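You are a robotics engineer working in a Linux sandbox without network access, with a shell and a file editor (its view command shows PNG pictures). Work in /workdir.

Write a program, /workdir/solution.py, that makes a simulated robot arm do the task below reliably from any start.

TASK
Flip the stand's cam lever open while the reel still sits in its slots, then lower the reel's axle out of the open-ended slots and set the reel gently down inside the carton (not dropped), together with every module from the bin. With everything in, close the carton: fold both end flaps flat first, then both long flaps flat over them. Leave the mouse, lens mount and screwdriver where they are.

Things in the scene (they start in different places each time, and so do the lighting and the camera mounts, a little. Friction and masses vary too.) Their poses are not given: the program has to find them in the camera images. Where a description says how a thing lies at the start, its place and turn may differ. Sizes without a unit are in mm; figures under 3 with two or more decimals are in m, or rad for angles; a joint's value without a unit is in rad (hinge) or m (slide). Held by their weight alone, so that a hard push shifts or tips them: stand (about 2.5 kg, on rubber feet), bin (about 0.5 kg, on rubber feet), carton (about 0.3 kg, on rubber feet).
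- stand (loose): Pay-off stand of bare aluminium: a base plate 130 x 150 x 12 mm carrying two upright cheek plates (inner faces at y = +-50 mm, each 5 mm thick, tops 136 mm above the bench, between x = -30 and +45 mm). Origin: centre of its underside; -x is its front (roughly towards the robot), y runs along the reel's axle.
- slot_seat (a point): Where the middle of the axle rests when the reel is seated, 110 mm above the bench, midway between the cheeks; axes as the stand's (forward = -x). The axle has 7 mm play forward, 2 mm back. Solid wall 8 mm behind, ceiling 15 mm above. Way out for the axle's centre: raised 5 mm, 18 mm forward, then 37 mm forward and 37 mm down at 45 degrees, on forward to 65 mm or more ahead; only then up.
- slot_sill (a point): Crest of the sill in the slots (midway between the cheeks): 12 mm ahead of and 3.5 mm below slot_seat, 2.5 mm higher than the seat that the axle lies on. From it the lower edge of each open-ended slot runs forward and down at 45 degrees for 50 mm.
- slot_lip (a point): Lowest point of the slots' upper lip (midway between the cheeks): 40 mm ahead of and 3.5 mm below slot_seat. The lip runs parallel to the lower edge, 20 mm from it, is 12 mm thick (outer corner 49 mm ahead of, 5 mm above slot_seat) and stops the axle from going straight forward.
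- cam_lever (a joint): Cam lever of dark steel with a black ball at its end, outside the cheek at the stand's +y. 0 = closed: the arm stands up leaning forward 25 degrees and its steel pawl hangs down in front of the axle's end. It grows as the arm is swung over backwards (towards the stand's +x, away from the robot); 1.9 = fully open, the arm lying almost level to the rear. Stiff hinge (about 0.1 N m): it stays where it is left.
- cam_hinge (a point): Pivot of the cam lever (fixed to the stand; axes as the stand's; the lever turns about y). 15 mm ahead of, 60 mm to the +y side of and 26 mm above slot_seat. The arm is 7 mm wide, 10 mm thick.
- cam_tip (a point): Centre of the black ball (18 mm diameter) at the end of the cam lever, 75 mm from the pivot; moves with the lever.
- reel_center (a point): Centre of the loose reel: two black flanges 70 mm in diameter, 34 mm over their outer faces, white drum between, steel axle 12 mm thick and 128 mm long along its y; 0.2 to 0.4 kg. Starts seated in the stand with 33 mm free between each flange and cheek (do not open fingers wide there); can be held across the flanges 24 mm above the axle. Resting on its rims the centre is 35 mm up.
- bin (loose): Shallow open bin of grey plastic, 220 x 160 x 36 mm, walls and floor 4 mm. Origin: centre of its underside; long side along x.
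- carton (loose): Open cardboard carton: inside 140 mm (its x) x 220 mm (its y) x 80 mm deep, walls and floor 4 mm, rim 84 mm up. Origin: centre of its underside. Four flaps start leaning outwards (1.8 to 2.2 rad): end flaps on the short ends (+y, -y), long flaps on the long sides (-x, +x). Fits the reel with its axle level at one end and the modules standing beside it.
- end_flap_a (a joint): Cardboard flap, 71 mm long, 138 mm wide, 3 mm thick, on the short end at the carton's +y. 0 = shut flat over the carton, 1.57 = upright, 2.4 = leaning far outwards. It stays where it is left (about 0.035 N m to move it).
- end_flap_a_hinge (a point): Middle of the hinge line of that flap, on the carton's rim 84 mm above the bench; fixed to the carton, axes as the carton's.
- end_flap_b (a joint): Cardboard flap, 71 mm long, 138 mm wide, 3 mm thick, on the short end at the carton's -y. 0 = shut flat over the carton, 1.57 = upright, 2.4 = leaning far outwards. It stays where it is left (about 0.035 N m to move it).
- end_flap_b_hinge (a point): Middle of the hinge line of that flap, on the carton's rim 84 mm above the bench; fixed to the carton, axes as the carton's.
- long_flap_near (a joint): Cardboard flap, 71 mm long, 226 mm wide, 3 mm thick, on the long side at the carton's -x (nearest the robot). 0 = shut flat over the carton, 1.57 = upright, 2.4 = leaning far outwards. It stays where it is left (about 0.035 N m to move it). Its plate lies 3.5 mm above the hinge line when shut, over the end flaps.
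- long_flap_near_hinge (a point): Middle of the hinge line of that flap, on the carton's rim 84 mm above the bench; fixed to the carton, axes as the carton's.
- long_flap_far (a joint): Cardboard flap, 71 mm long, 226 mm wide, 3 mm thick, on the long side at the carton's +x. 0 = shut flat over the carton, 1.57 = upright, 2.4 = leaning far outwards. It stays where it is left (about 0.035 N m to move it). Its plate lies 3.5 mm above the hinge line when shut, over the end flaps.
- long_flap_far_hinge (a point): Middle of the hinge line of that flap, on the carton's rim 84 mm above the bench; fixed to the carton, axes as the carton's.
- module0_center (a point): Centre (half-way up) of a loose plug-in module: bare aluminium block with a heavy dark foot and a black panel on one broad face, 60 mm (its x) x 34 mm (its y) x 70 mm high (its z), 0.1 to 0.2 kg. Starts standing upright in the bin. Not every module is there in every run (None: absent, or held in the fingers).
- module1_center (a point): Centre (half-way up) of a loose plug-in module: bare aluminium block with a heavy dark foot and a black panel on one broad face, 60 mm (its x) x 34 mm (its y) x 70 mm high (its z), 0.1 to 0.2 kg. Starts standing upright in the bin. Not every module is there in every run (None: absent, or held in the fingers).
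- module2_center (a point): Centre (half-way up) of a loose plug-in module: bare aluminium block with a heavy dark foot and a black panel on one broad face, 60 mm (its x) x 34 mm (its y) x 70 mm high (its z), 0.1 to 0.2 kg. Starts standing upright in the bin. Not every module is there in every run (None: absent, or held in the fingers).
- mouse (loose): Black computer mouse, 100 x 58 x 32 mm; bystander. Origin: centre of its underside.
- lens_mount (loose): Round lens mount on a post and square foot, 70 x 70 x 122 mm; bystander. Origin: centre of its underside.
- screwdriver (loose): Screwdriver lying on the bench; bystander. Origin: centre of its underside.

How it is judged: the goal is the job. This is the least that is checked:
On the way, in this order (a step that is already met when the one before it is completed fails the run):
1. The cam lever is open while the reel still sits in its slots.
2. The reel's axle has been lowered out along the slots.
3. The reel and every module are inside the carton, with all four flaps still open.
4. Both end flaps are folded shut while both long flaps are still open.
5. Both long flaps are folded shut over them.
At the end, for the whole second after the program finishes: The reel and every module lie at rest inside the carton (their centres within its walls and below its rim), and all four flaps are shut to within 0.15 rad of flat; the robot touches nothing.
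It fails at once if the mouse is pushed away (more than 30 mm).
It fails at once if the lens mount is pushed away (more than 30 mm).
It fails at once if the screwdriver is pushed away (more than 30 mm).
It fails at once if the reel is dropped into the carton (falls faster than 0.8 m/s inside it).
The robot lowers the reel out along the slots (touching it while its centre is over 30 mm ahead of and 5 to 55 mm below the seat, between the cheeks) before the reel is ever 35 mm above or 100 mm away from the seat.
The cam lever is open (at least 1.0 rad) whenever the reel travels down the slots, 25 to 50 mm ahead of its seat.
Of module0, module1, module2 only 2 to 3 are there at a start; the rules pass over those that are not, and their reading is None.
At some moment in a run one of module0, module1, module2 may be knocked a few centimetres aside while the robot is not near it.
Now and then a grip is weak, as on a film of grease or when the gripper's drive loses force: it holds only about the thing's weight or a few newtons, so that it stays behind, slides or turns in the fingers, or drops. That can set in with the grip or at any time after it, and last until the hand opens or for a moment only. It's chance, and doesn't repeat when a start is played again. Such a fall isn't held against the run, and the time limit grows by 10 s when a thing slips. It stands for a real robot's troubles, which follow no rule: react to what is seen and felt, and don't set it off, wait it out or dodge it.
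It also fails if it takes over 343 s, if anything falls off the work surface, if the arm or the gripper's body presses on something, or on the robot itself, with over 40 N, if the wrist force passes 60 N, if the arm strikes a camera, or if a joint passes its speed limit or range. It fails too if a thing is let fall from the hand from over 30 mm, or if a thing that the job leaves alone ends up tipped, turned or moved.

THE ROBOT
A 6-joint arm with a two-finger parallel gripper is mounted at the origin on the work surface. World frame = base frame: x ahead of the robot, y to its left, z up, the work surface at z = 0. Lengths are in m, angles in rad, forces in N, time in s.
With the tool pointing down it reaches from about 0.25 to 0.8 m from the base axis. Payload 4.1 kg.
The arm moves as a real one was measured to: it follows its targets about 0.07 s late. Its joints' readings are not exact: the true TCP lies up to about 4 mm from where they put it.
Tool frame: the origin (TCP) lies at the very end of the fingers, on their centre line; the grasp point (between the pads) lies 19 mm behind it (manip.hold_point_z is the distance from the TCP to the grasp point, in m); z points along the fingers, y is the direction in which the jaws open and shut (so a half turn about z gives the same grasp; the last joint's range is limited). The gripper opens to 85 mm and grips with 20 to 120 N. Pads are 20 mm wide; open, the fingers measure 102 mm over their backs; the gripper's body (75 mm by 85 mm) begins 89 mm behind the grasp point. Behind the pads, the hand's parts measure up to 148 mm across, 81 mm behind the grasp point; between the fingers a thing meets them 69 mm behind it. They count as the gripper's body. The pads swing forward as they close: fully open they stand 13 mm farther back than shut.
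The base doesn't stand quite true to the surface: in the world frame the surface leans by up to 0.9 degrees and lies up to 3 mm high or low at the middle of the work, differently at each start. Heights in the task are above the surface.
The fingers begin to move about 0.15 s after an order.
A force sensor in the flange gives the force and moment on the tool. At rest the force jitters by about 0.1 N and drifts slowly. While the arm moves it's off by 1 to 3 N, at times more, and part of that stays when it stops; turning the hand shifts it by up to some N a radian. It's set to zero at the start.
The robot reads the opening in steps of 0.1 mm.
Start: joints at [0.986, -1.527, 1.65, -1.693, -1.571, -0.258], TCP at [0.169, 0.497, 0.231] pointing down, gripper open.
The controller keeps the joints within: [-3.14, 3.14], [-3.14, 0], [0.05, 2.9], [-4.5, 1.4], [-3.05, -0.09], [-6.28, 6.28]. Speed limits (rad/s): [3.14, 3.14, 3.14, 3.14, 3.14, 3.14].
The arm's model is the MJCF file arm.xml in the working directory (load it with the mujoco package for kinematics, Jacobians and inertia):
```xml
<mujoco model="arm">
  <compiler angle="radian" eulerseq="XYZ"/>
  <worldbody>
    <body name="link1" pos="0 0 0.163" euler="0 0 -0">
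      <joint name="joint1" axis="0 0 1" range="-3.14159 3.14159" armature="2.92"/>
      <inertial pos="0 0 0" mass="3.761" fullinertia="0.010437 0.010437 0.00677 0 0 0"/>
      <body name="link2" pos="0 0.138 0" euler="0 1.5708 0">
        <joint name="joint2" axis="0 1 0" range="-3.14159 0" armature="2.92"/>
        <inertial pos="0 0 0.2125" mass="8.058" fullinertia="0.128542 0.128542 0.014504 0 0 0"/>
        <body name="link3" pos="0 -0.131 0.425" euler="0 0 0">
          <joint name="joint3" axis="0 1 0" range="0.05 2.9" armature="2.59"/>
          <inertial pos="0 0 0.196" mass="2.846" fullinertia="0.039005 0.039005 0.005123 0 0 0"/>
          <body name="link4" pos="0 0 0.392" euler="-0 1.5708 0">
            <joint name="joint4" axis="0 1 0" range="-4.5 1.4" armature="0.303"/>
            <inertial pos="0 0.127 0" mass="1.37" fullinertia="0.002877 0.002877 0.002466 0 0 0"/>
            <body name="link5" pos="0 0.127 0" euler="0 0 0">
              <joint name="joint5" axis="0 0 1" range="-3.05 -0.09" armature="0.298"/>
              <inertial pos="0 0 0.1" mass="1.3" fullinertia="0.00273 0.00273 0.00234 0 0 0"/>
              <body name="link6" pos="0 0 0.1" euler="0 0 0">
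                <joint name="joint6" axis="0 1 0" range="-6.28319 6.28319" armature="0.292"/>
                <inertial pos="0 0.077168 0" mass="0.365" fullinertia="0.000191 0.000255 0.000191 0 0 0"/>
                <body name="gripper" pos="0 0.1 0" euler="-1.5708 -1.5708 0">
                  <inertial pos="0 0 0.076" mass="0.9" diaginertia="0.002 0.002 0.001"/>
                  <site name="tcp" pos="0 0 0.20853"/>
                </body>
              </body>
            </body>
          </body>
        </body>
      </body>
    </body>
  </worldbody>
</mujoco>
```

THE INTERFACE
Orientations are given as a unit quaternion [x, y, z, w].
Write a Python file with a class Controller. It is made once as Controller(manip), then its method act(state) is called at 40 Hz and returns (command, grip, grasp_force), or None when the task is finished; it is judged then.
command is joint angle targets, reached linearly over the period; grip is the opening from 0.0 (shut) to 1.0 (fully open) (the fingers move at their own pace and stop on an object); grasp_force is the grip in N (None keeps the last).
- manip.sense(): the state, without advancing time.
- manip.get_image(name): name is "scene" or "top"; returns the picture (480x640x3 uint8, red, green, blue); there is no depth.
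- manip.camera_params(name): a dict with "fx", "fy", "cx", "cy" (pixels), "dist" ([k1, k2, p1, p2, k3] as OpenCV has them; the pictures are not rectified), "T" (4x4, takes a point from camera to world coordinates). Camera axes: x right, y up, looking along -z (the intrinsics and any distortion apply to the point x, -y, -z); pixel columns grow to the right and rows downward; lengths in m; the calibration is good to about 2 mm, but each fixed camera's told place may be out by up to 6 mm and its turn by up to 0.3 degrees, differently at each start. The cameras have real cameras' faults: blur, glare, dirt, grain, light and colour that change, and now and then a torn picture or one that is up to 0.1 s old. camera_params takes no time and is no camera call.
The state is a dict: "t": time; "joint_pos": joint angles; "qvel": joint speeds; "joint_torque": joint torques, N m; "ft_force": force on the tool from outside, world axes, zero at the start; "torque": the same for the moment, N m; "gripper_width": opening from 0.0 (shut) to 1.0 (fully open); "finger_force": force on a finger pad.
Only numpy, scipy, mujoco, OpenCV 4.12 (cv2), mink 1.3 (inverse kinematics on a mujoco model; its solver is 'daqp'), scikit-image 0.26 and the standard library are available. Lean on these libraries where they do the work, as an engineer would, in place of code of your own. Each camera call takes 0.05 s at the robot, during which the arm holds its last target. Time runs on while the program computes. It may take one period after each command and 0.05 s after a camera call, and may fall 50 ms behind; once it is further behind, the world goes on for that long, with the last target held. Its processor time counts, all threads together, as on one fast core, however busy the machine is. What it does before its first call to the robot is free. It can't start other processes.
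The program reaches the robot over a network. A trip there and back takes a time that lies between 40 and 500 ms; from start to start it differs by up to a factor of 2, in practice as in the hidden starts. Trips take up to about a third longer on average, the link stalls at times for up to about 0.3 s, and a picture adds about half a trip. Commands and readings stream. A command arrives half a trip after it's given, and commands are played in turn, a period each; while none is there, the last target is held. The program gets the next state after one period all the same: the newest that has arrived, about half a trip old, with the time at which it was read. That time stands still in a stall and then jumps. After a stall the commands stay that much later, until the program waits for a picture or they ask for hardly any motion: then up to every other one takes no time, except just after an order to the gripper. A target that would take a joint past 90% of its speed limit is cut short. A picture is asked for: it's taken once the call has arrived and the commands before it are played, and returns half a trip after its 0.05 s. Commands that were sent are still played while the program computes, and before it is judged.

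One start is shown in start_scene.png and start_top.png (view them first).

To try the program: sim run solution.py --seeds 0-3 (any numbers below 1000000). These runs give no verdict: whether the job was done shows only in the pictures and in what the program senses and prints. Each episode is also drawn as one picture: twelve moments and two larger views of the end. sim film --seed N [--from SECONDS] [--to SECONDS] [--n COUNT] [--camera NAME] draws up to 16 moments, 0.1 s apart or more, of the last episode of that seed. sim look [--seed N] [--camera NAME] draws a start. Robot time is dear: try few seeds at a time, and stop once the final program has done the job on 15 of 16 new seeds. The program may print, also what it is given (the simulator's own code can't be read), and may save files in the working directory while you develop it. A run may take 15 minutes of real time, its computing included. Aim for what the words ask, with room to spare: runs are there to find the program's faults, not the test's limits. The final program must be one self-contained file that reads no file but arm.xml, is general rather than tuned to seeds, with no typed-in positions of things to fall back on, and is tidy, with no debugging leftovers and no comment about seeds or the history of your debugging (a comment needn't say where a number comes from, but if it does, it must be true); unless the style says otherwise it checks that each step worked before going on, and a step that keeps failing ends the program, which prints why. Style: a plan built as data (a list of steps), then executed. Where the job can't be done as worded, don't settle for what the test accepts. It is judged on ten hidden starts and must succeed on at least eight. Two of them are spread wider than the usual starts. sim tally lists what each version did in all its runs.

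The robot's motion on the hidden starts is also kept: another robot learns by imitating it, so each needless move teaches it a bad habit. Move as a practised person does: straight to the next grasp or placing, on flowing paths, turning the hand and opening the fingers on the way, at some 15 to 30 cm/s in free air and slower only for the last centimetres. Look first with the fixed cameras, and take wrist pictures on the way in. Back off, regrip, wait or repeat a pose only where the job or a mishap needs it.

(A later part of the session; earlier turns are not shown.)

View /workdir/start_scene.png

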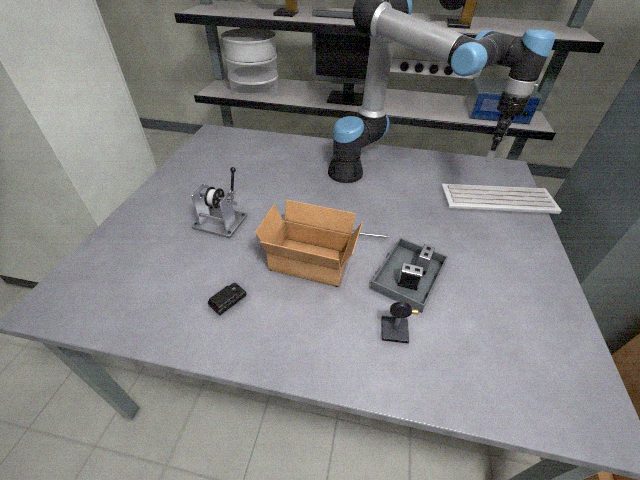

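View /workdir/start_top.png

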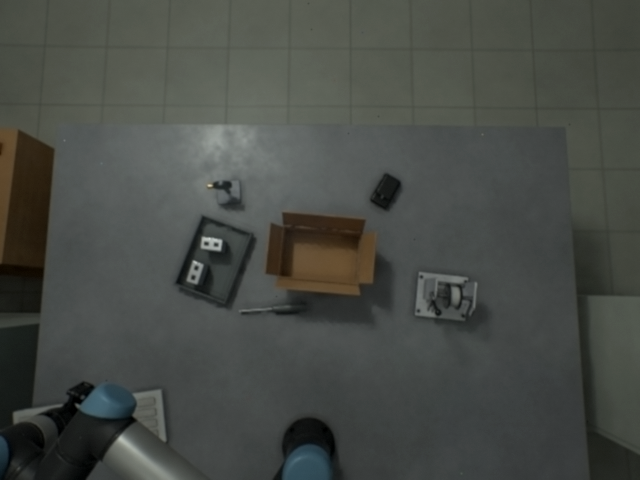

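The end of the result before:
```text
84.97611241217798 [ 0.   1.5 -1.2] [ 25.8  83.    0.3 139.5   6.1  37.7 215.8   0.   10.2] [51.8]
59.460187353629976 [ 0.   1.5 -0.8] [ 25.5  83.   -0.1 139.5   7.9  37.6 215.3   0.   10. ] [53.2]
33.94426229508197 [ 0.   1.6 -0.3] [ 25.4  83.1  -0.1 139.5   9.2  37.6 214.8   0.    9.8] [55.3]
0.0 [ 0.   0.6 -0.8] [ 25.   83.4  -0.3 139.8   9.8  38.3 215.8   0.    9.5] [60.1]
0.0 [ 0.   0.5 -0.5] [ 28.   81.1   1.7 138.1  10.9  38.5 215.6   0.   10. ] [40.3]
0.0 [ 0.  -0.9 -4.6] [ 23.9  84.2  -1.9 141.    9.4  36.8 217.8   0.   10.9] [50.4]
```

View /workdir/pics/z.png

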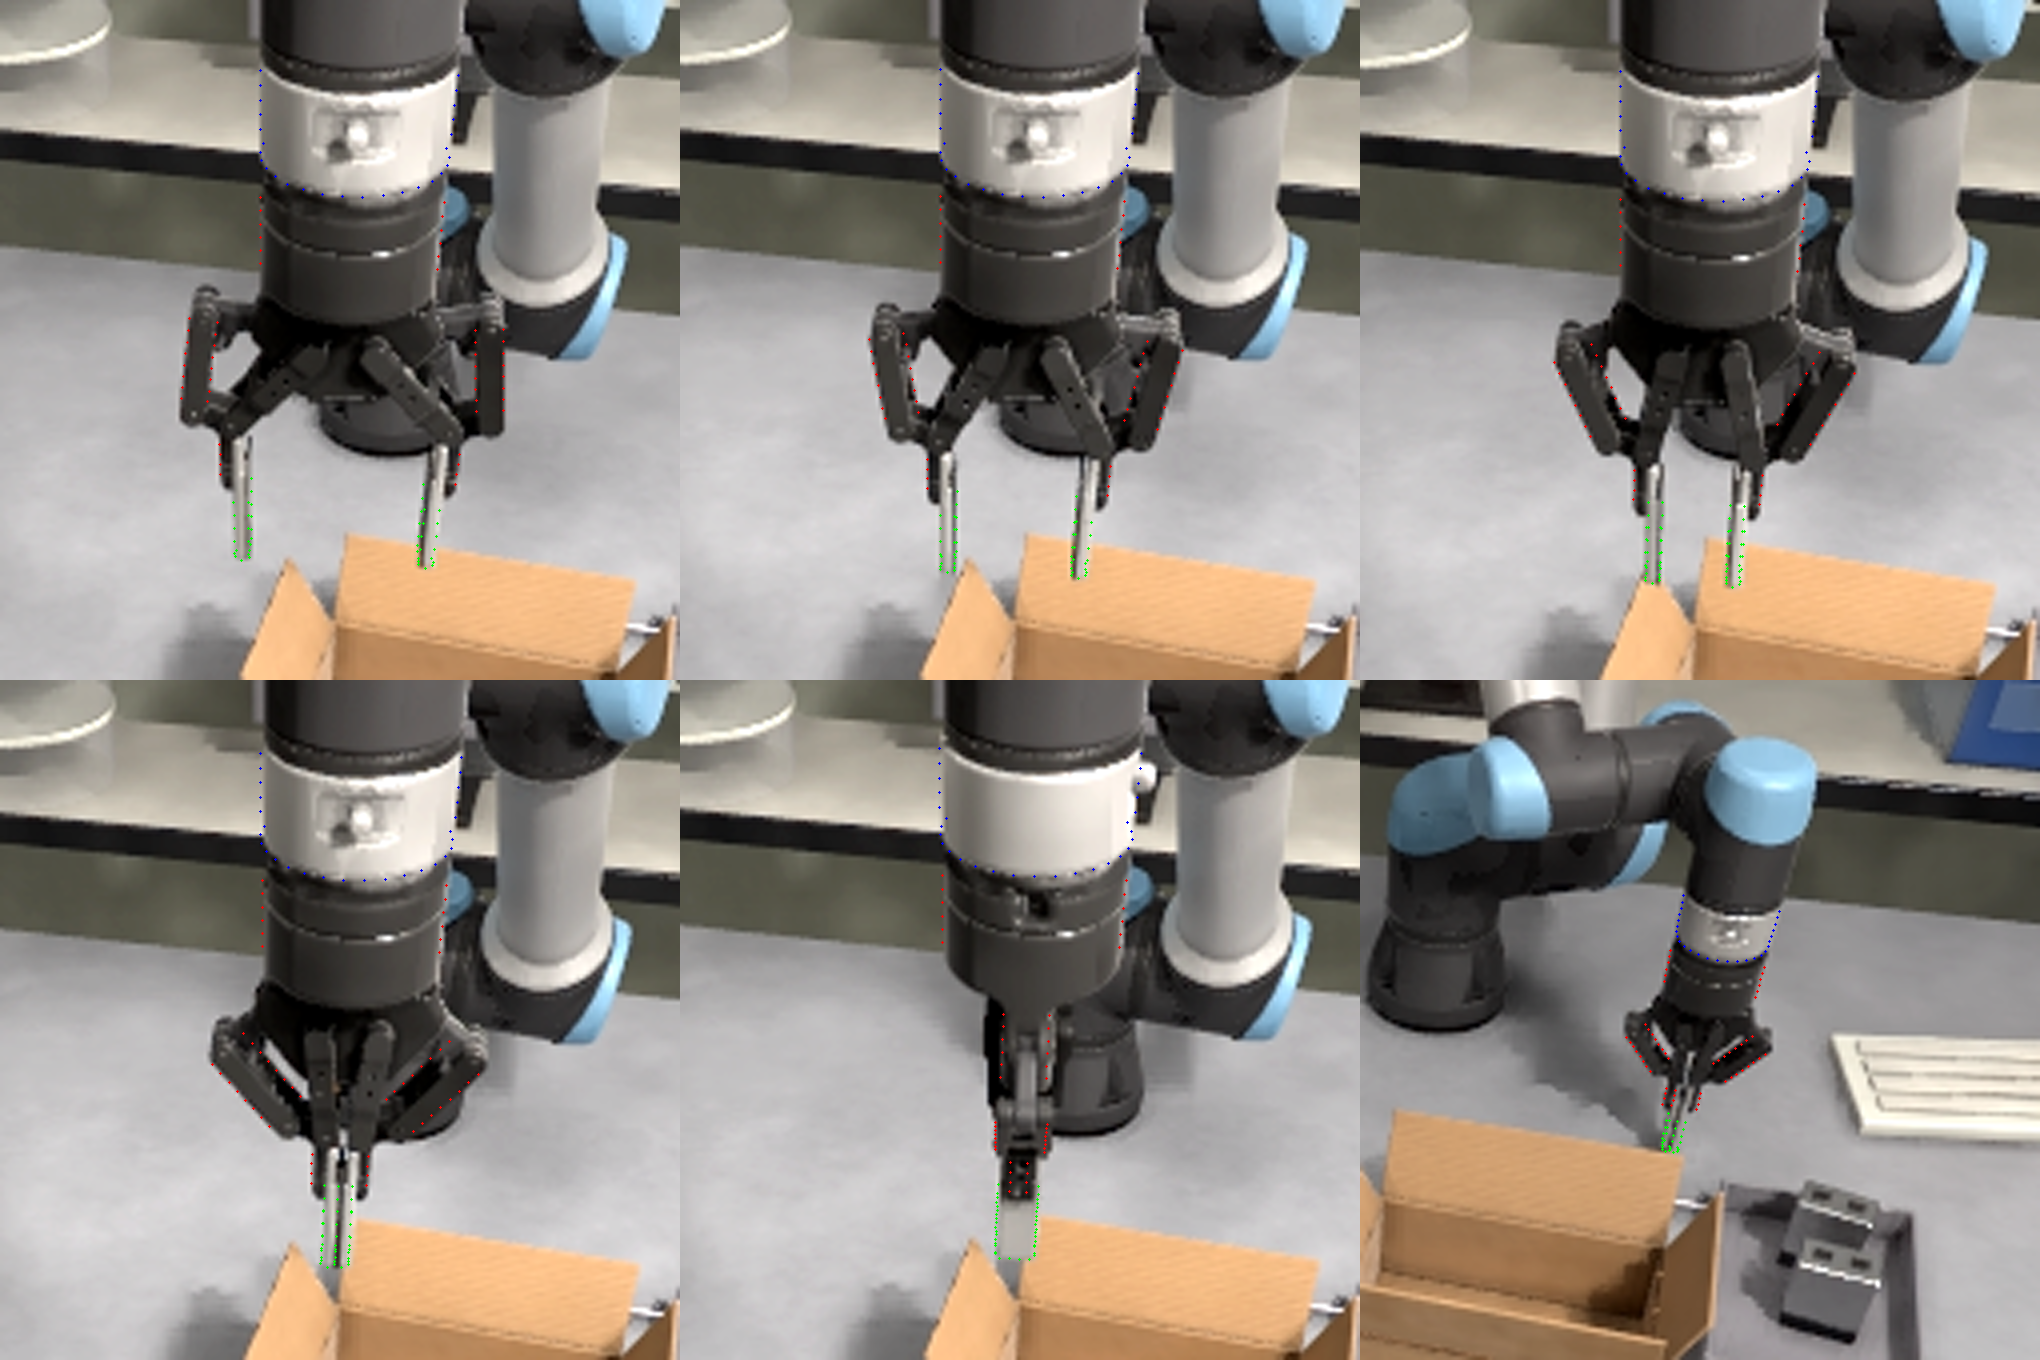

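```bash
cd /workdir; python - <<'E'
s=open('p1.py').read()
a=s.index("    def distance(self, points):"); b=s.index("    def hides(")
s=s[:a]+'''    def corners(self):
        signs = np.array(list(product((-1, 1), repeat=3)))
        return (signs * self.halves[:, None]) @ self.frames[:, :3, :3].swapaxes(1, 2) + self.frames[:, None, :3, 3]

    def clearance(self, other, shifts=STILL):
        """Smallest gap between these boxes, moved by each shift, and the other's (separating axes)."""
        mine, theirs = np.broadcast_arrays(self.frames[:, None, :3], other.frames[None, :, :3])
        axes = np.concatenate([mine[..., :3], theirs[..., :3]], -1).swapaxes(-1, -2)
        room = (np.abs(axes @ mine[..., :3]) @ self.halves[:, None, :, None]
                + np.abs(axes @ theirs[..., :3]) @ other.halves[None, :, :, None])
        apart = axes @ (mine[..., 3:] - theirs[..., 3:])
        near = (np.abs(apart) - room).max(2)[..., 0] < np.linalg.norm(shifts, axis=1).max() + 0.05
        return (np.abs(apart[near] + axes[near] @ shifts.T) - room[near]).max(1).min(0, initial=0.05)

'''+s[b:]
s=s.replace("from dataclasses import dataclass, field, replace\n","from dataclasses import dataclass, field\nfrom functools import lru_cache, partial\nfrom itertools import product\nfrom typing import Callable\n")
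s=s.replace("# x and y range that is searched for things\n","# x and y range that is searched for things\nSTILL = np.zeros((1, 3))\n").replace("shifts=np.zeros((1, 3))","shifts=STILL")
s=s.replace("def wrap(",'''def square(reach, step):
    """Level shifts on a square grid."""
    return np.array([(x, y, 0) for x in span(reach, step) for y in span(reach, step)])


def wrap(''')
s=s.replace("shifts = np.array([(x, y, 0) for x in span(reach, step) for y in span(reach, step)])\n    scores","shifts = square(reach, step)\n    scores")
s=s.replace("SEAT = mm(0, 0, 110)","SEAT = mm(1, 0, 110)")
s=s.replace("        inner = (u <= 27) & (v <= 14)\n","")
s=s.replace("def carton_shape(",'''def setback(opening):
    """How far the fingertips stand behind the TCP at an opening (both in m)."""
    return 0.0572 - np.sqrt(0.0575 ** 2 - (opening / 2 - 0.0055) ** 2)


@lru_cache
def hand_shape(opening):
    """The hand about its TCP, z up and jaws along y, at an opening in whole mm."""
    y, z = opening / 2, setback(opening * MM) / MM
    swing = np.arccos((y - 5.5) / 57.5) - 0.99
    knuckle = 30.6 + 31.7 * np.cos(swing), 139.5 - 31.7 * np.sin(swing)
    shape = rod((0, 0, 165), (0, 0, 200), 37.5, 1, 6) + rod((0, 0, 222), (0, 0, 250), 37.5, -1, 6)
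    shape += chain([(37.5 * np.cos(a), 37.5 * np.sin(a), 215) for a in np.linspace(0, 2 * np.pi, 41)], -1)
    shape += join(box((0, 0, 255), (35, 15, 100)).moved(frame(turn=(0, 0, k * np.pi / 4))) for k in range(4))
    shape += box((0, 0, 123), (19, 42, 35))
    for s in (-1, 1):
        shape += box((0, s * (y + 4), z + 20), (10, 4, 20)) + box((0, s * (y + 6.5), z + 60), (10, 6.5, 20))
        shape += box((0, s * (y + 14), z + 90), (14, 17, 13))
        shape += join(line((x, s * (y + t), z), (x, s * (y + t), z + 40), step=8) for x in (-10, 10) for t in (0, 7))
        shape += rectangle(0, s * (y + 3.5), z, 10, 3.5, step=5)
        shape += rod((0, s * (y + 10), z + 42), (0, s * (y + 10), z + 65), 4, 1, 6)
        shape += rod((0, s * (y + 25.5), z + 83), (0, s * knuckle[0], knuckle[1]), 10 - y / 12, 1, 5)
    return shape


def carton_shape(''')
a=s.index("def find_upright(")
s=s[:a]+'''def find_upright(views, area, others, count):
    """Poses and evidence of the best candidates for upright modules."""
    grid = plane_grid(area, FLOOR + 70 * MM, TOP_STEP)
    pictures = [view.rectified(view.light, grid) for view in views]
    detail = sum(np.tanh(4 * (p - cv2.GaussianBlur(p, (0, 0), 3))) for p in pictures)
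    scores = np.array([cv2.filter2D(detail, -1, template) for _, template in MODULE_TOPS])
    found = []
    for i, j in peak_local_max(scores.max(0), 8, num_peaks=count, exclude_border=False):
        pose = np.array([*grid[i, j, :2], FLOOR, MODULE_TOPS[scores[:, i, j].argmax()][0]])
        pose = refine(views, MODULE.at, pose, ON_BENCH, others)
        found.append((pose, max(evidence([view], MODULE.at(pose), others)[0] for view in views)))
    return sorted(found, key=lambda item: -item[1])


def calibrate(cameras, told, marks):
    """Moves the cameras into the bench frame so that they agree; returns that frame.

    A mark is a point at a known height, as each camera on its own places it. The cameras' errors
    and the bench's height and lean are held to their stated sizes.
    """
    pixels = [[camera.project(point) for camera, point in zip(cameras, mark)] for mark in marks]
    points = np.mean(marks, axis=1)
    sizes = np.array([*[0.0027] * 3, *[0.0021] * 3] * 2 + [0.002, 0.007, 0.007])
    middle = np.array([0.55, 0, 0])

    def frames(x):
        e = x[:15] * sizes
        bench = frame(middle + (0, 0, e[12]), (e[13], e[14], 0)) @ frame(-middle)
        return bench, [np.linalg.inv(bench) @ T @ frame(c[:3], c[3:]) for T, c in zip(told, e[:12].reshape(2, 6))]

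    def misses(x):
        places = points + np.pad(x[15:].reshape(-1, 2), ((0, 0), (0, 1))) * MM
        seen = np.stack([camera.project(places, T) for camera, T in zip(cameras, frames(x)[1])], 1)
        return np.concatenate([x[:15], 1.5 * np.arcsinh((seen - pixels).ravel() / 0.5 / 1.5)])

    bench, moved = frames(least_squares(misses, np.zeros(15 + 2 * len(marks)), ftol=1e-4).x)
    for camera, T in zip(cameras, moved):
        camera.T = T
    return bench
'''
s=s.replace("SEAT = mm(","FLOOR = 4 * MM  # of the bin and of the carton\nSEAT = mm(")
open('p1.py','w').write(s)
E
cat > p2.py <<'E'


# ---------------------------------------------------------------- what is where

@dataclass(eq=False)
class Item:
    """A module or the reel."""
    pose: np.ndarray
    body: Shape
    packed: bool = False

    @property
    def shape(self):
        return self.body.at(self.pose)


class World:
    """What is known about the things on the bench."""

    def __init__(self, cameras, views):
        told = [camera.T for camera in cameras]
        cartons, stands = find_carton(views), find_stand(views)
        marks = [[pose[:3] + (0, 0, 0.1) for pose in poses] for poses in (cartons, stands)]
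        sights = [[(c, c.project(p)) for c, p in zip(cameras, mark)] for mark in marks]
        self.bench = calibrate(cameras, told, marks)
        self.carton, self.stand = (drop_ray(*sight[0], 0.1, poses) for sight, poses in zip(sights, (cartons, stands)))
E
python - <<'E'
import re
s=open('/workdir/p1.py').read()
s=s.replace('''def calibrate(cameras, told, marks):
    """Moves the cameras into the bench frame so that they agree; returns that frame.

    A mark is a point at a known height, as each camera on its own places it. The cameras' errors
    and the bench's height and lean are held to their stated sizes.
    """
    pixels = [[camera.project(point) for camera, point in zip(cameras, mark)] for mark in marks]
    points = np.mean(marks, axis=1)
''','''def calibrate(cameras, fits, heights):
    """Places the cameras in the bench frame so that they agree; returns that frame and the poses.

    `fits` has each thing's pose as each camera on its own sees it, `heights` how high above its
    origin its edges lie. The cameras' errors and the bench's lean are held to their stated sizes.
    """
    marks = np.array(fits)[..., :3] + np.outer(heights, (0, 0, 1))[:, None]
    pixels = np.stack([camera.project(marks[:, k]) for k, camera in enumerate(cameras)], 1)
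    points, told = marks.mean(1), [camera.told for camera in cameras]
''').replace('''    bench, moved = frames(least_squares(misses, np.zeros(15 + 2 * len(marks)), ftol=1e-4).x)
''','''    x = least_squares(misses, np.zeros(15 + 2 * len(marks)), ftol=1e-4).x
    bench, moved = frames(x)
''').replace("        camera.T = T\n    return bench\n","        camera.T = T\n    return bench, np.mean(fits, axis=1) + np.pad(x[15:].reshape(-1, 2), ((0, 0), (0, 2))) * MM\n")
s=s.replace('self.T = np.array(params["T"])','self.T = self.told = np.array(params["T"])')
open('/workdir/p1.py','w').write(s)
E
cat > p2.py <<'E'


# ---------------------------------------------------------------- what is where

SURE = 0.47  # evidence above which a module counts as seen


@dataclass(eq=False)
class Item:
    """A module or the reel."""
    pose: np.ndarray
    body: Shape
    packed: bool = False

    @property
    def shape(self):
        return self.body.at(self.pose)


class World:
    """What is known about the things on the bench."""

    def __init__(self, views):
        cameras = [view.camera for view in views]
        _, (self.carton, self.stand) = calibrate(cameras, [find_carton(views), find_stand(views)], (0.1, 0.1))
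        self.flaps = flap_angles(views, self.carton, [2.0] * 4, np.arange(1.7, 2.32, 0.05))
        self.lever, self.reel, self.modules = 0.0, Item(offset(self.stand, SEAT), REEL), []
        upright = [pose for pose, score in find_upright(views, AREA, NOTHING, 8)
                   if score > SURE - 0.1 and self.clear_of_fixtures(pose)][:3]

        fits = [[fit_carton([v], self.carton, self.flaps)[0] for v in views],
                [refine([v], loaded_stand, self.stand, ON_BENCH) for v in views]]
        for pose in upright:
            (a, first), (b, second) = (locate([v], MODULE.at, pose, 7.5 * MM, 0) for v in views)
            if min(first, second) > SURE:
                fits.append([a, b])
        self.bench, poses = calibrate(cameras, fits, [0.1, 0.1] + [0.065] * (len(fits) - 2))

        self.carton, self.flaps = fit_carton(views, poses[0], self.flaps)
        self.stand = refine(views, loaded_stand, poses[1], ON_BENCH, carton_shape(self.carton, self.flaps))
        self.reel.pose = offset(self.stand, SEAT)
        for pose in upright:
            pose, _ = locate(views, MODULE.at, pose, 5 * MM, 0)
            if max(evidence([v], MODULE.at(pose))[0] for v in views) > SURE:
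                self.modules.append(Item(pose, MODULE))
        if len(self.modules) < 2:
            raise Failure(f"only {len(self.modules)} modules are in view")

    @property
    def loose(self):
        return [module for module in self.modules if not module.packed]

    def fixtures(self):
        return carton_shape(self.carton, self.flaps) + STAND.at(self.stand) + lever_shape(self.stand, self.lever)

    def solids(self, *without):
        """Everything known, but for the items named."""
        return self.fixtures() + join(i.shape for i in (*self.modules, self.reel) if i not in without)

    def clear_of_fixtures(self, pose):
        return MODULE.at(pose).clearance(self.fixtures() + self.reel.shape)[0] > -4 * MM


# ---------------------------------------------------------------- choosing grips and places

@dataclass
class Grip:
    """How an item is taken: the hand's pose in the item's frame, and openings in m."""
    hand: np.ndarray
    width: float
    opening: float

    @property
    def release(self):
        return self.width + 12 * MM


def hand_at(pose, opening):
    return hand_shape(round(opening / MM)).at(pose)


def choose_module_grip(world, module):
    """The grip with most room for the fingers, and a mark for it; across the length if that fits."""
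    others, options = world.solids(module), []
    for turn, width, openings, slides, bonus in ((np.pi / 2, 60, (85, 76), (0, -5, 5), 4),
                                                 (0, 34, (62, 50), (0, -10, 10), 0)):
        for opening, slide in product(openings, slides):
            hand = np.append(frame(turn=(0, 0, turn))[:3, :3] @ mm(slide, 0, 40), turn)
            room = hand_at(offset(module.pose, hand[:3], turn), opening * MM).clearance(others)[0] / MM
            mark = min(room, (opening - width) / 2, 10) + bonus * (room > 4) - 0.2 * abs(slide) + 0.001 * opening
            options.append((mark, Grip(hand, width * MM, opening * MM)))
    return max(options, key=lambda option: option[0])


def choose_place(world, item, grip, wish, turns, enough):
    """The item's pose in the carton: with `enough` room (m) all round if it can be, and near the wish.

    The wish is a pose in the carton's frame.
    """
    others = world.solids(item)
    load = item.body + hand_at(grip.hand, grip.release)
    spots = np.array([(x, y, 0) for x in span(52, 4) for y in span(92, 4)]) * MM
    shifts = spots @ pose_frame(world.carton)[:3, :3].T
    options = []
    for turn in turns:
        pose = offset(world.carton, (0, 0, wish[2]), wish[3] + turn)
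        room = load.at(pose).clearance(others, shifts)
        marks = np.minimum(room, enough) - 0.06 * np.linalg.norm(spots[:, :2] - wish[:2], axis=1) - 2 * MM * abs(turn)
        best = marks.argmax()
        options.append((marks[best], room[best], pose + (*shifts[best], 0)))
    _, room, pose = max(options, key=lambda option: option[0])
    if room < 0:
        raise Failure("there is no room left in the carton")
    return pose


# ---------------------------------------------------------------- motion

FAST, STEADY, CAREFUL, TOUCH = 0.28, 0.14, 0.05, 0.012  # m/s
ACCELERATION = 0.9
TURN_LENGTH = 0.17   # path length that a radian of yaw counts as
TALLEST_BYSTANDER = 122 * MM
FULL_OPENING = 85 * MM


@dataclass
class Leg:
    """A straight piece of path to `pose`; the corner there is rounded over `blend`."""
    pose: np.ndarray
    speed: float = FAST
    blend: float = 0.045
    opening: float = None  # ordered as the leg begins


def raised(pose, height):
    return pose + (0, 0, height, 0)


def trajectory(start, legs):
    """Poses along the legs, one per period, and the leg that each belongs to."""
    scale = np.array([1, 1, 1, TURN_LENGTH])
    ends = np.array([start] + [leg.pose for leg in legs]) * scale
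    kept = np.flatnonzero(np.linalg.norm(np.diff(ends, axis=0), axis=1) > 0.05 * MM)
    if not len(kept):
        return np.array([legs[-1].pose]), np.array([len(legs) - 1])
    ends = np.vstack([ends[:1], ends[kept + 1]])
    lengths = np.linalg.norm(np.diff(ends, axis=0), axis=1)
    ways = np.diff(ends, axis=0) / lengths[:, None]
    shares = lengths * [0.9 if k in (0, len(kept) - 1) and len(kept) > 2 else 0.45 for k in range(len(kept))]
    blends = [0] + [min(legs[i].blend, shares[k], shares[k + 1]) for k, i in enumerate(kept[:-1])] + [0]
    points, owners = [], []
    for k, i in enumerate(kept):
        a, b = ends[k] + ways[k] * blends[k], ends[k + 1] - ways[k] * blends[k + 1]
        piece = np.linspace(a, b, 2 + int(np.linalg.norm(b - a) / MM), endpoint=False)
        if k + 1 < len(kept):
            u = np.linspace(0, 1, 4 + int(blends[k + 1] / MM), endpoint=False)[:, None]
            piece = np.vstack([piece, b + blends[k + 1] * ((2 - u) * u * ways[k] + u * u * ways[k + 1])])
        points.append(piece)
        owners += [i] * len(piece)
    points, owners = np.vstack([*points, ends[-1]]), np.array([*owners, len(legs) - 1])

    steps = np.linalg.norm(np.diff(points, axis=0), axis=1)
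    way = np.concatenate([[0], np.cumsum(steps)])
    bend = np.linalg.norm(np.gradient(np.gradient(points, way, axis=0), way, axis=0), axis=1)
    limit = np.minimum(np.array([leg.speed for leg in legs])[owners] ** 2, 1.3 * ACCELERATION / (bend + 1e-6))
    limit[[0, -1]] = 0
    gain = 2 * ACCELERATION * way
    speed = np.sqrt(np.maximum(np.minimum(np.minimum.accumulate(limit - gain) + gain,
                                          np.minimum.accumulate((limit + gain)[::-1])[::-1] - gain), 0))
    times = np.concatenate([[0], np.cumsum(2 * steps / (speed[:-1] + speed[1:]))])
    ticks = np.arange(-DT, times[-1] + 3 * DT, DT)
    poses = np.column_stack([np.interp(ticks, times, column) for column in points.T])
    poses = gaussian_filter1d(poses, 1.2, axis=0, mode="nearest", radius=2) / scale
    return poses, owners[np.minimum(np.searchsorted(times, ticks), len(owners) - 1)]


def route(start, goal, solids, radius, hang=0.0, opening=None, last=STEADY):
    """Legs from start to goal, taut over whatever lies within `radius` of the straight way.

    `hang` is how far a load reaches below the TCP. The opening is ordered once the hand is clear.
    """
    way = goal[:2] - start[:2]
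    length = max(np.linalg.norm(way), MM)
    along = np.array([way, (-way[1], way[0])]) / length
    corners = solids.corners()
    s, side = np.moveaxis((corners[..., :2] - start[:2]) @ along.T, -1, 0)
    tops = [(0, TALLEST_BYSTANDER), (length, TALLEST_BYSTANDER)] if length > 0.1 else []
    for first, final, left, right, top in zip(s.min(1) - radius, s.max(1) + radius, side.max(1), side.min(1),
                                              corners[..., 2].max(1)):
        if left > -radius and right < radius and final > 0 and first < length:
            tops += [(max(first, 0), top), (min(final, length), top)]
    tops = [(0, start[2]), (length, goal[2])] + [(s, z + hang + 22 * MM) for s, z in tops]
    hull = cv2.convexHull(np.float32(tops + [(0, -1), (length, -1)]))[:, 0]
    legs = []
    for s, z in sorted(hull[hull[:, 1] > 0].tolist()):
        pose = start + (goal - start) * s / length
        pose[2] = z
        legs.append(Leg(pose, opening=opening if legs else None))
    if legs[-1].pose[2] > goal[2] + MM:
        return legs + [Leg(goal, last)]
    return legs[:-1] + [Leg(goal, opening=opening)]


class Arm:
    """The arm and hand, pointing down. Its motions are generators that yield once per period."""

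    def __init__(self):
        model = mujoco.MjModel.from_xml_path("arm.xml")
        model.jnt_range[2, 0] = 0.35  # out of reach, the hand leans rather than the elbow locking
        self.joints = mink.Configuration(model)
        self.task = mink.FrameTask("tcp", "site", position_cost=1.0, orientation_cost=0.03)
        self.limits = [mink.ConfigurationLimit(model),
                       mink.VelocityLimit(model, {f"joint{k}": 1.3 for k in range(1, 7)})]
        self.state, self.pose, self.bench = None, None, np.eye(4)
        self.opening, self.force = FULL_OPENING, 30.0
        self.error, self.doubt = np.zeros(3), np.diag(mm(3, 3, 2.2) ** 2)  # seen TCP less the joints' TCP

    def update(self, state):
        if self.state is None:
            self.joints.update(state["joint_pos"])
        self.state = state

    def work_on(self, bench):
        self.bench = bench
        T = np.linalg.inv(bench) @ self.joints.get_transform_frame_to_world("tcp", "site").as_matrix()
        self.pose = np.append(T[:3, 3], np.arctan2(T[1, 0], T[0, 0]))

    @property
    def command(self):
        return self.joints.q, self.opening / FULL_OPENING, self.force

    @property
    def width(self):
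        return self.state["gripper_width"] * FULL_OPENING

    @property
    def arrived(self):
        return np.abs(self.state["joint_pos"] - self.joints.q).max() < 0.002

    def shape(self):
        """Boxes round the hand and the links, for what they hide."""
        shape = hand_at(self.pose, self.opening)
        for link, centre, half in (("link2", (0, 0, 212), (55, 55, 270)), ("link3", (0, 0, 196), (48, 48, 250)),
                                   ("link4", (0, 80, 0), (45, 95, 55)), ("link5", (0, 0, 70), (45, 58, 80))):
            T = self.joints.get_transform_frame_to_world(link, "body").as_matrix()
            shape += box(centre, half).moved(np.linalg.inv(self.bench) @ T)
        return shape

    def facing(self, pose, period=np.pi):
        """The pose with the one of its like yaws that takes least turning."""
        yaw = self.pose[3] + wrap(pose[3] - self.pose[3], period)
        if abs(yaw) > np.pi:
            yaw -= np.sign(yaw) * period
        return np.append(pose[:3], yaw)

    def aim(self, pose):
        self.doubt += np.eye(3) * 4e-6 * np.linalg.norm(pose[:3] - self.pose[:3])
        self.pose = pose
        T = self.bench @ frame(pose[:3] - self.error, (0, 0, pose[3])) @ np.diag([1, -1, -1, 1])
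        self.task.set_target(mink.SE3.from_matrix(T))
        for _ in range(2):
            self.joints.integrate_inplace(mink.solve_ik(self.joints, [self.task], DT, "daqp", 1e-8, limits=self.limits), DT)

    def correct(self, directions, miss, noise):
        """Takes in that the TCP was found `miss` from its pose along the directions (Kalman update)."""
        H = np.array(directions, float)
        gain = self.doubt @ H.T @ np.linalg.inv(H @ self.doubt @ H.T + np.eye(len(H)) * noise ** 2)
        change = gain @ miss
        self.error, self.doubt = self.error + change, self.doubt - gain @ H @ self.doubt
        self.pose = self.pose + (*change, 0)

    def follow(self, legs, stop=lambda leg: False):
        """Runs along the legs; brakes and returns True as soon as `stop(present leg)` holds."""
        poses, owners = trajectory(self.pose, legs)
        for k, (pose, owner) in enumerate(zip(poses, owners)):
            if stop(legs[owner]):
                count = int(np.linalg.norm(pose[:3] - self.pose[:3]) / DT ** 2 / 2.0)
                for at in k - 1 + np.cumsum(np.linspace(1, 0, count + 2)[1:-1]):
                    self.aim(np.array([np.interp(at, np.arange(len(poses)), column) for column in poses.T]))
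                    yield
                return True
            for leg in legs[:owner + 1]:
                self.opening = self.opening if leg.opening is None else leg.opening
            self.aim(pose)
            yield
        return False

    def wait(self, until, longest):
        """Holds still until the condition is met, or for `longest` seconds; returns whether it was."""
        for _ in range(round(longest / DT)):
            if until():
                return True
            yield
        return False


class Feeler:
    """Tells when the upward force on the hand has risen above what it was a moment ago."""

    def __init__(self, arm, threshold):
        self.arm, self.threshold, self.past = arm, threshold, []

    def __call__(self):
        self.past.append(self.arm.state["ft_force"][2])
        return len(self.past) > 8 and min(self.past[-2:]) - np.median(self.past[-30:-4]) > self.threshold


# ---------------------------------------------------------------- the job

REEL_GRIP = Grip(np.append(mm(0, 0, 13), 0), 34 * MM, 58 * MM)
SLOT_PATH = mm((0, 0, 5), (-18, 0, 5), (-55, 0, -32), (-76, 0, -32))  # of the axle, from its seat
LEVER_OPEN = 1.75
FINGER_HALF = 10 * MM


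@dataclass
class Step:
    name: str
    run: Callable
    done: Callable
    tries: int = 3


class Controller:
    def __init__(self, manip):
        self.manip, self.arm, self.world = manip, Arm(), None
        self.cameras = {name: Camera(manip.camera_params(name)) for name in ("top", "scene")}
        self.verified = False
        self.job = self.execute(self.plan())

    def act(self, state):
        self.arm.update(state)
        return None if next(self.job, "over") == "over" else self.arm.command

    def plan(self):
        """The modules go in before the reel, so that it cannot roll into their places."""
        def shut(*flaps):
            return lambda: all(self.world.flaps[i] < 0.12 for i in flaps)

        return [
            Step("find the things", self.survey, lambda: self.world is not None),
            Step("pack the modules", self.pack_module, lambda: not self.world.loose, tries=9),
            Step("open the cam lever", self.open_lever, lambda: self.world.lever > 1.25),
            Step("take out and pack the reel", self.pack_reel, lambda: self.world.reel.packed, tries=4),
            Step("fold the end flaps", partial(self.fold_next, (0, 1)), shut(0, 1), tries=5),
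            Step("fold the long flaps", partial(self.fold_next, (2, 3)), shut(2, 3), tries=5),
            Step("check the shut carton", self.check_carton, lambda: self.verified),
        ]

    def execute(self, plan):
        """Always runs the first step that is not done, so one that comes undone is taken up again."""
        reason = "it did not have its effect"
        while step := next((step for step in plan if not step.done()), None):
            if step.tries == 0:
                print(f"Stopped: could not {step.name}: {reason}.")
                return
            step.tries -= 1
            try:
                yield from step.run()
            except Failure as failure:
                reason = str(failure)
                print(f"{self.arm.state['t']:.1f} s: {step.name}: {reason}")
        print("Done: the carton is packed and shut.")

    # ---- looking

    def look(self, *names):
        """Pictures from the named cameras, once the arm has come to rest."""
        yield from self.arm.wait(lambda: False, 3 * DT)
        images = [self.manip.get_image(name) for name in names]
        return [View(self.cameras[name], image) for name, image in zip(names, images)]

    def survey(self):
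        self.world = World((yield from self.look("top", "scene")))
        self.arm.work_on(self.world.bench)

    def sight_hand(self, scene):
        """Corrects the arm's pose by where the hand is in the picture."""
        arm, solids = self.arm, self.world.solids()
        ray = scene.camera.eye - arm.pose[:3] - (0, 0, 0.1)
        across = np.linalg.svd(ray[None])[2][1:]
        hand, shifts = hand_at(arm.pose, arm.opening), square(14 * MM, 2 * MM)[:, :2]
        miss = shifts[evidence([scene], hand, solids, shifts @ across).argmax()]
        miss = refine([scene], lambda m: hand.moved(frame(m @ across)), miss, mm(5, 5), solids)
        if evidence([scene], hand.moved(frame(miss @ across)), solids)[0] > 0.25:
            arm.correct(across, miss, 1.0 * MM)

    def track_modules(self, scene):
        """Follows any loose module that has been knocked aside."""
        world = self.world
        others = world.fixtures() + self.arm.shape()
        for module in world.loose:
            pose, score = locate([scene], MODULE.at, module.pose, 2.5 * MM, 0, others)
            if score < SURE:
                x, y = module.pose[:2]
                for pose, score in find_upright([scene], (x - 0.11, x + 0.11, y - 0.11, y + 0.11), others, 5):
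                    if score > SURE and MODULE.at(pose).clearance(world.solids(module))[0] > -4 * MM:
                        module.pose = pose
                        break
            elif np.linalg.norm(pose[:2] - module.pose[:2]) > 4 * MM:
                module.pose = pose

    # ---- picking and placing

    def close_on(self, grip):
        arm = self.arm
        arm.opening, arm.force = 0.0, 30.0
        yield from arm.wait(lambda: arm.width < grip.width - 5 * MM
                            or (arm.width < grip.width + 3 * MM and arm.state["finger_force"] > 15), 1.8)
        if abs(arm.width - grip.width) > 4 * MM or arm.state["finger_force"] < 10:
            why = f"no firm grip ({arm.width / MM:.0f} mm, {arm.state['finger_force']:.0f} N)"
            yield from self.let_go(grip.opening)
            raise Failure(why)

    def let_go(self, opening):
        arm, start = self.arm, self.arm.width
        arm.opening = opening
        yield from arm.wait(lambda: arm.width > min(start + MM, opening - MM), 1.5)

    def carry(self, item, grip, place, first_legs, radius, hang):
        """Carries the gripped item to its place in the carton and sets it down by touch."""
        arm, world = self.arm, self.world
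        goal = arm.facing(offset(place, grip.hand[:3], grip.hand[3]))
        start = first_legs[-1].pose if first_legs else arm.pose
        near, down = Leg(raised(goal, 5 * MM), CAREFUL), Leg(raised(goal, -6 * MM), TOUCH)
        legs = first_legs + route(start, raised(goal, 22 * MM), world.solids(item), radius, hang) + [near, down]
        feel = Feeler(arm, 3.0)

        def lost():
            return arm.width < grip.width - 8 * MM

        def stop(leg):
            if leg is near:
                arm.force = 20.0
            return lost() or (feel() and (leg is near or leg is down))

        yield from arm.follow(legs, stop)
        if lost():
            raise Failure("it slipped out of the fingers")
        yield from self.let_go(grip.release)
        item.pose, item.packed = place, True

    def pack_module(self):
        arm, world = self.arm, self.world
        module = max(world.loose, key=lambda m: choose_module_grip(world, m)[0] - 8 * m.pose[0])
        for _ in range(3):
            grip = choose_module_grip(world, module)[1]
            take = arm.facing(offset(module.pose, grip.hand[:3], grip.hand[3]))
            yield from arm.follow(route(arm.pose, raised(take, 62 * MM), world.solids(), 60 * MM, opening=grip.opening))
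            scene, = yield from self.look("scene")
            self.sight_hand(scene)
            before = module.pose
            self.track_modules(scene)
            if module.pose is before:
                break
        grip = choose_module_grip(world, module)[1]
        take = arm.facing(offset(module.pose, grip.hand[:3], grip.hand[3]))
        count = len(world.modules)
        x = np.linspace(1, -1, count)[count - len(world.loose)] * (44 if count > 2 else 34)
        wish = np.append(mm(x, -44 * np.sign(relative(world.carton, world.stand)[1]), 4), np.pi / 2)
        place = choose_place(world, module, grip, wish, (0, np.pi / 2), 9 * MM)
        yield from arm.follow([Leg(raised(take, 40 * MM), STEADY, opening=grip.opening), Leg(take, 0.1)])
        yield from self.close_on(grip)
        yield from self.carry(module, grip, place, [], 60 * MM, grip.hand[2])

    def open_lever(self):
        """Sweeps the lever over with the nearly shut fingertips, then looks from above the reel."""
        arm, world = self.arm, self.world

        def at(x, z):
            return arm.facing(offset(world.stand, PIVOT + (x - FINGER_HALF, 0, z)))

        radius, skin = 56 * MM, 3.5 * MM
        start = at(-56 * MM, 53 * MM)
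        legs = route(arm.pose, start, world.solids(), 30 * MM, opening=4 * MM)
        legs[-1].blend = 8 * MM
        legs += [Leg(at(radius * np.sin(a) - skin * np.cos(a), radius * np.cos(a) + skin * np.sin(a)), 0.09, 5 * MM)
                 for a in np.linspace(0, LEVER_OPEN - LEVER_LEAN, 8)]
        legs[-1].blend = MM
        hover = arm.facing(offset(world.reel.pose, mm(0, 0, 62)))
        legs += [Leg(raised(legs[-1].pose, 22 * MM), STEADY), Leg(hover, STEADY, opening=REEL_GRIP.opening)]
        yield from arm.follow(legs)
        views = yield from self.look("top", "scene")
        self.sight_hand(views[1])
        angles = np.arange(0, 1.95, 0.05)
        others = STAND.at(world.stand) + world.reel.shape + arm.shape()
        world.lever = angles[np.argmax([evidence(views, lever_shape(world.stand, a), others)[0] for a in angles])]
        if world.lever < 1.25:
            raise Failure(f"the lever stands at {world.lever:.2f} rad")

    def pack_reel(self):
        arm, world, reel = self.arm, self.world, self.world.reel
        take = arm.facing(offset(reel.pose, REEL_GRIP.hand[:3]))
        wish = np.append(mm(0, 48 * np.sign(relative(world.carton, world.stand)[1]), 39), wrap(reel.pose[3] - world.carton[3], np.pi))
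        place = choose_place(world, reel, REEL_GRIP, wish, span(np.pi / 2, np.pi / 18), 16 * MM)
        yield from arm.follow([Leg(raised(take, 35 * MM), STEADY, opening=REEL_GRIP.opening), Leg(take, 0.07)])
        yield from self.close_on(REEL_GRIP)
        out = [Leg(take + (*pose_frame(world.stand)[:3, :3] @ point, 0), CAREFUL, 2 * MM) for point in SLOT_PATH]
        out[-1].blend = 8 * MM
        out.append(Leg(raised(out[-1].pose, 70 * MM), STEADY))
        yield from self.carry(reel, REEL_GRIP, place, out, 70 * MM, 35 * MM + REEL_GRIP.hand[2])

    # ---- closing the carton

    def fold_next(self, pair):
        """Folds the nearer open flap of the pair with the shut fingertips and presses it flat."""
        arm, world = self.arm, self.world
        i = min((i for i in pair if world.flaps[i] >= 0.12),
                key=lambda i: np.linalg.norm(FLAPS[i].hinge(world.carton)[:2] - arm.pose[:2]))
        flap, angle = FLAPS[i], world.flaps[i]
        hinge, skin, radius = flap.hinge(world.carton), (flap.lift + 1.5) * MM, 57 * MM
        yaw = arm.facing(hinge, np.pi / 2)[3]
        half = FINGER_HALF if abs(wrap(yaw - hinge[3], np.pi)) < 0.1 else 8 * MM

        def at(a, side, gap=0.0):
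            """The hand's pose with its inner corner on the flap's outer face, the flap at angle a."""
            x = (71 * MM if a > np.pi / 2 else radius) * np.cos(a) - skin * np.sin(a)
            z = skin * np.cos(a) + (71 * MM * np.sin(a) - 14 * MM if a > np.pi / 2 else radius * np.sin(a))
            z = max(z, TALLEST_BYSTANDER + 6 * MM - hinge[2]) if a > np.pi / 2 else z
            return np.append(offset(hinge, (x - half - gap, side, z))[:3], yaw)

        stand = STAND.at(world.stand) + lever_shape(world.stand, world.lever)
        gap = 11 * MM
        side = max(span(flap.half - 20, 7) * MM, key=lambda side: min(
            hand_at(at(angle, side, gap), 0).clearance(stand)[0], 15 * MM) - 0.05 * abs(side))
        legs = route(arm.pose, at(angle, side, gap), world.solids(), 20 * MM, opening=0.0)
        legs[-1].blend = 4 * MM
        legs += [Leg(at(a, side), 0.12, 5 * MM) for a in np.linspace(angle, 0.2, 11)[1:]]
        flat = at(0, side)
        near, down = Leg(raised(flat, 4 * MM), CAREFUL), Leg(raised(flat, -5 * MM), TOUCH)
        feel = Feeler(arm, 2.5)
        touched = yield from arm.follow(legs + [near, down], lambda leg: feel() and leg is down)
        world.flaps[i] = 0.0

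    def check_carton(self):
        arm, world = self.arm, self.world
        yield from arm.follow([Leg(raised(arm.pose, 0.1))])
        scene, = yield from self.look("scene")
        self.verified = True
E
cat > build.sh <<'E'
cat p1.py p2.py > solution.py
cat solution.py rec.py > devrun.py
E
cat > rec.py <<'E'


# ---- dev recording
import pickle,time,os
_C=Controller
class Controller(_C):
    def __init__(s,m):
        s.id='runs/%d'%(time.time_ns()//1000%10**10); s.f=open(s.id+'.pkl','wb'); print(s.id)
        class M:
            def camera_params(_,n): c=m.camera_params(n); s.put(('cam',n,c)); return c
            def get_image(_,n):
                im=m.get_image(n); a=s.arm
                s.put(('img',n,im,a.state['t'],a.pose,a.opening,a.joints.q,a.error,pickle.dumps(s.snap()))); return im
        super().__init__(M())
        oc=s.arm.correct
        def c(d,miss,n): oc(d,miss,n); print('  %.1f miss'%s.arm.state['t'],np.round(miss*1e3,1),'err',np.round(s.arm.error*1e3,1))
        s.arm.correct=c
    def snap(s):
        w=s.world
        return w and dict(carton=w.carton,flaps=w.flaps.copy(),stand=w.stand,lever=w.lever,reel=w.reel.pose,mods=[(x.pose,x.packed) for x in w.modules],T={n:c.T for n,c in s.cameras.items()},bench=w.bench)
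    def put(s,x): pickle.dump(x,s.f); s.f.flush()
    def act(s,st):
        r=super().act(st); a=s.arm
        g=s.job; names=[]
        while g is not None and getattr(g,'gi_frame',None): names.append(g.__name__); g=g.gi_yieldfrom
        s.put(('st',st,a.pose,a.opening,a.force,a.joints.q,a.error,a.bench,'/'.join(names[1:])))
        if r is None: s.put(('end',s.snap()))
        return r
E
mkdir -p runs; sh build.sh
cat > t8.py <<'E'
import solution as S; from dev import *
np.set_printoptions(precision=1,suppress=True,linewidth=200)
u=np.array([1e3,1e3,1e3,57.3])
for i in range(24):
    W=[]
    for k in (0,2):
        vs=load(S,i,k);t=time.process_time();w=S.World(vs);t=time.process_time()-t;W.append(w)
    a=W[0]
    print(i,'%.2f'%t,len(a.modules),len(w.modules),(w.carton-a.carton)*u,(w.stand-a.stand)*u,w.flaps*100,(w.flaps-a.flaps)*100,'bench',w.bench[2]*u*[.0573,.0573,0,17.45],[round(S.choose_module_grip(w,m)[0],1) for m in w.modules])
E
export OMP_NUM_THREADS=1 OPENBLAS_NUM_THREADS=1; python t8.py
```

```text
0 1.72 3 3 [0.1 0.1 0.  0. ] [-0.1 -0.   0.   0.1] [217.9 203.7 198.1 216.3] [-0.2  0.1  0.4 -0.3] bench [ 0.   0.1  0.  -1. ] [np.float64(14.1), np.float64(14.1), np.float64(14.1)]
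1 1.41 3 3 [ 0.1 -0.1  0.  -0. ] [ 0.2 -0.1  0.  -0.1] [214.4 192.8 202.6 187. ] [ 0.1 -0.2  0.1 -0.2] bench [0.  0.4 0.  1.2] [np.float64(14.1), np.float64(14.1), np.float64(14.1)]
2 1.81 2 2 [ 1.2  0.1  0.  -0.1] [ 0.1 -0.   0.   0.1] [207.5 195.5 206.4 192.4] [ 0.3 -0.3  2.3  1.3] bench [ 0.1  0.7  0.  -0.7] [np.float64(14.1), np.float64(14.1)]
3 1.38 2 2 [ 0.1  0.   0.  -0. ] [-0.1 -0.   0.   0. ] [194.9 213.5 218.2 184.4] [-0.   0.   0.3 -0.1] bench [ 0. -0.  0. -1.] [np.float64(14.1), np.float64(14.1)]
4 1.41 3 3 [-0. -0.  0. -0.] [ 0.1  0.   0.  -0. ] [197.6 188.9 187.9 222.6] [-0.2  0.   0.1  0.1] bench [-0.1  0.1  0.   1.2] [np.float64(14.1), np.float64(14.1), np.float64(14.1)]
5 1.50 3 3 [ 0.5 -0.1  0.   0.1] [-0.1  0.   0.   0.1] [211.  203.  199.  192.6] [ 0.3  0.1  0.8 -0.7] bench [-0.1  0.6  0.   0.8] [np.float64(14.1), np.float64(14.1), np.float64(14.1)]
6 1.46 2 2 [-0.1  0.   0.  -0. ] [-0. -0.  0.  0.] [206.9 211.4 186.9 204.4] [-0.1  0.1 -0.1  0.3] bench [ 0.   0.2  0.  -0.1] [np.float64(14.1), np.float64(14.1)]
7 1.42 3 3 [ 0.2  0.1  0.  -0. ] [ 0.1  0.1  0.  -0.2] [219.  216.9 181.7 194.7] [ 0.5 -0.5  0.6 -0.4] bench [-0.   0.   0.   0.1] [np.float64(14.1), np.float64(14.1), np.float64(14.1)]
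8 1.38 2 2 [ 0.1  0.   0.  -0. ] [ 0.1  0.   0.  -0. ] [213.9 190.9 196.6 196. ] [ 0.  -0.   0.2 -0.1] bench [ 0.  -0.1  0.  -1.2] [np.float64(14.1), np.float64(14.1)]
9 1.76 2 2 [-0.  0.  0.  0.] [0.2 0.3 0.  0. ] [215.9 212.8 186.9 192.8] [ 0.2 -0.  -0.7 -0.2] bench [-0.1  0.1  0.   2. ] [np.float64(14.1), np.float64(14.1)]
10 1.86 2 2 [ 0.   0.1  0.  -0. ] [0.2 0.  0.  0. ] [219.9 207.  193.4 184.6] [ 0.  -0.3 -0.  -0.1] bench [ 0.1 -0.1  0.  -1.4] [np.float64(10.5), np.float64(14.1)]
11 1.59 2 2 [-0.1  0.   0.  -0. ] [ 0.1  0.   0.  -0.1] [195.8 208.  193.7 209.8] [ 0.1  0.2 -0.1  0.2] bench [-0.1  0.3  0.   0.7] [np.float64(14.1), np.float64(14.1)]
12 1.36 3 3 [-0.  0.  0.  0.] [-0.  -0.1  0.  -0. ] [211.3 202.2 214.5 202.3] [-0.  -0.1 -0.3  0.1] bench [ 0.1 -0.4  0.  -1.7] [np.float64(14.1), np.float64(14.1), np.float64(14.1)]
13 1.40 3 3 [ 0.  -0.1  0.   0. ] [-0. -0.  0. -0.] [208.2 213.7 203.4 221.9] [ 0.1 -0.3 -0.1 -0.2] bench [-0.1  0.1  0.   1.1] [np.float64(14.1), np.float64(14.1), np.float64(12.1)]
14 1.42 2 2 [0. 0. 0. 0.] [-0. -0.  0.  0.] [207.2 190.4 185.9 214.6] [-0.1  0.1  0.   0.2] bench [ 0.   0.4  0.  -0.7] [np.float64(14.1), np.float64(14.1)]
15 1.39 3 3 [-0.1 -0.3  0.  -0.2] [ 0. -0.  0. -0.] [209.1 205.7 217.  221. ] [ 0.6 -0.4 -0.2 -0. ] bench [-0.  -0.1  0.   0.2] [np.float64(14.1), np.float64(14.1), np.float64(14.1)]
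16 1.42 2 2 [ 0.2 -0.1  0.   0.1] [ 0.1 -0.   0.  -0. ] [209.2 180.5 219.2 199.8] [ 0.2 -0.3 -3.1  0. ] bench [-0.  -0.1  0.  -1. ] [np.float64(14.1), np.float64(14.1)]
17 1.35 2 2 [0.1 0.  0.  0. ] [ 0.1 -0.   0.   0. ] [191.6 191.6 194.8 206.3] [-0.  -0.   0.  -0.2] bench [ 0.   0.4  0.  -1.4] [np.float64(14.1), np.float64(14.1)]
18 1.33 2 2 [ 0. -0.  0.  0.] [0. 0. 0. 0.] [209.5 212.3 190.1 189.3] [-0.1 -0.2 -0.   0.2] bench [ 0.  -0.1  0.  -0.8] [np.float64(14.1), np.float64(14.1)]
19 1.51 2 2 [ 0.1  0.1  0.  -0. ] [0. 0. 0. 0.] [183.4 197.2 181.4 184.5] [-0.1  0.1  0.1 -0.1] bench [-0.1  0.1  0.   1.5] [np.float64(14.1), np.float64(14.1)]
20 1.35 2 2 [-0.1  0.2  0.   0. ] [ 0.1  0.   0.  -0.1] [209.2 207.6 184.3 221.1] [-0.3  0.2 -0.4 -0.1] bench [ 0.1 -0.4  0.  -0.9] [np.float64(14.1), np.float64(14.1)]
21 1.41 2 2 [0. 0. 0. 0.] [-0.  -0.   0.  -0.1] [217.  194.3 207.4 182.7] [-0.3  0.   0.   0. ] bench [0.  0.1 0.  0.5] [np.float64(14.1), np.float64(14.1)]
22 1.38 3 3 [0.3 0.  0.  0. ] [0.1 0.  0.  0. ] [208.8 221.3 205.2 205.5] [ 0.  -0.1  0.5 -0.1] bench [-0.  -0.   0.   0.3] [np.float64(14.1), np.float64(14.1), np.float64(14.1)]
23 1.34 3 3 [-0.  0.  0.  0.] [-0. -0.  0.  0.] [216.1 212.6 214.7 197.8] [-0.2 -0.9 -0.  -0.1] bench [-0.  -0.1  0.   0.4] [np.float64(1.8), np.float64(13.5), np.float64(14.1)]
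```

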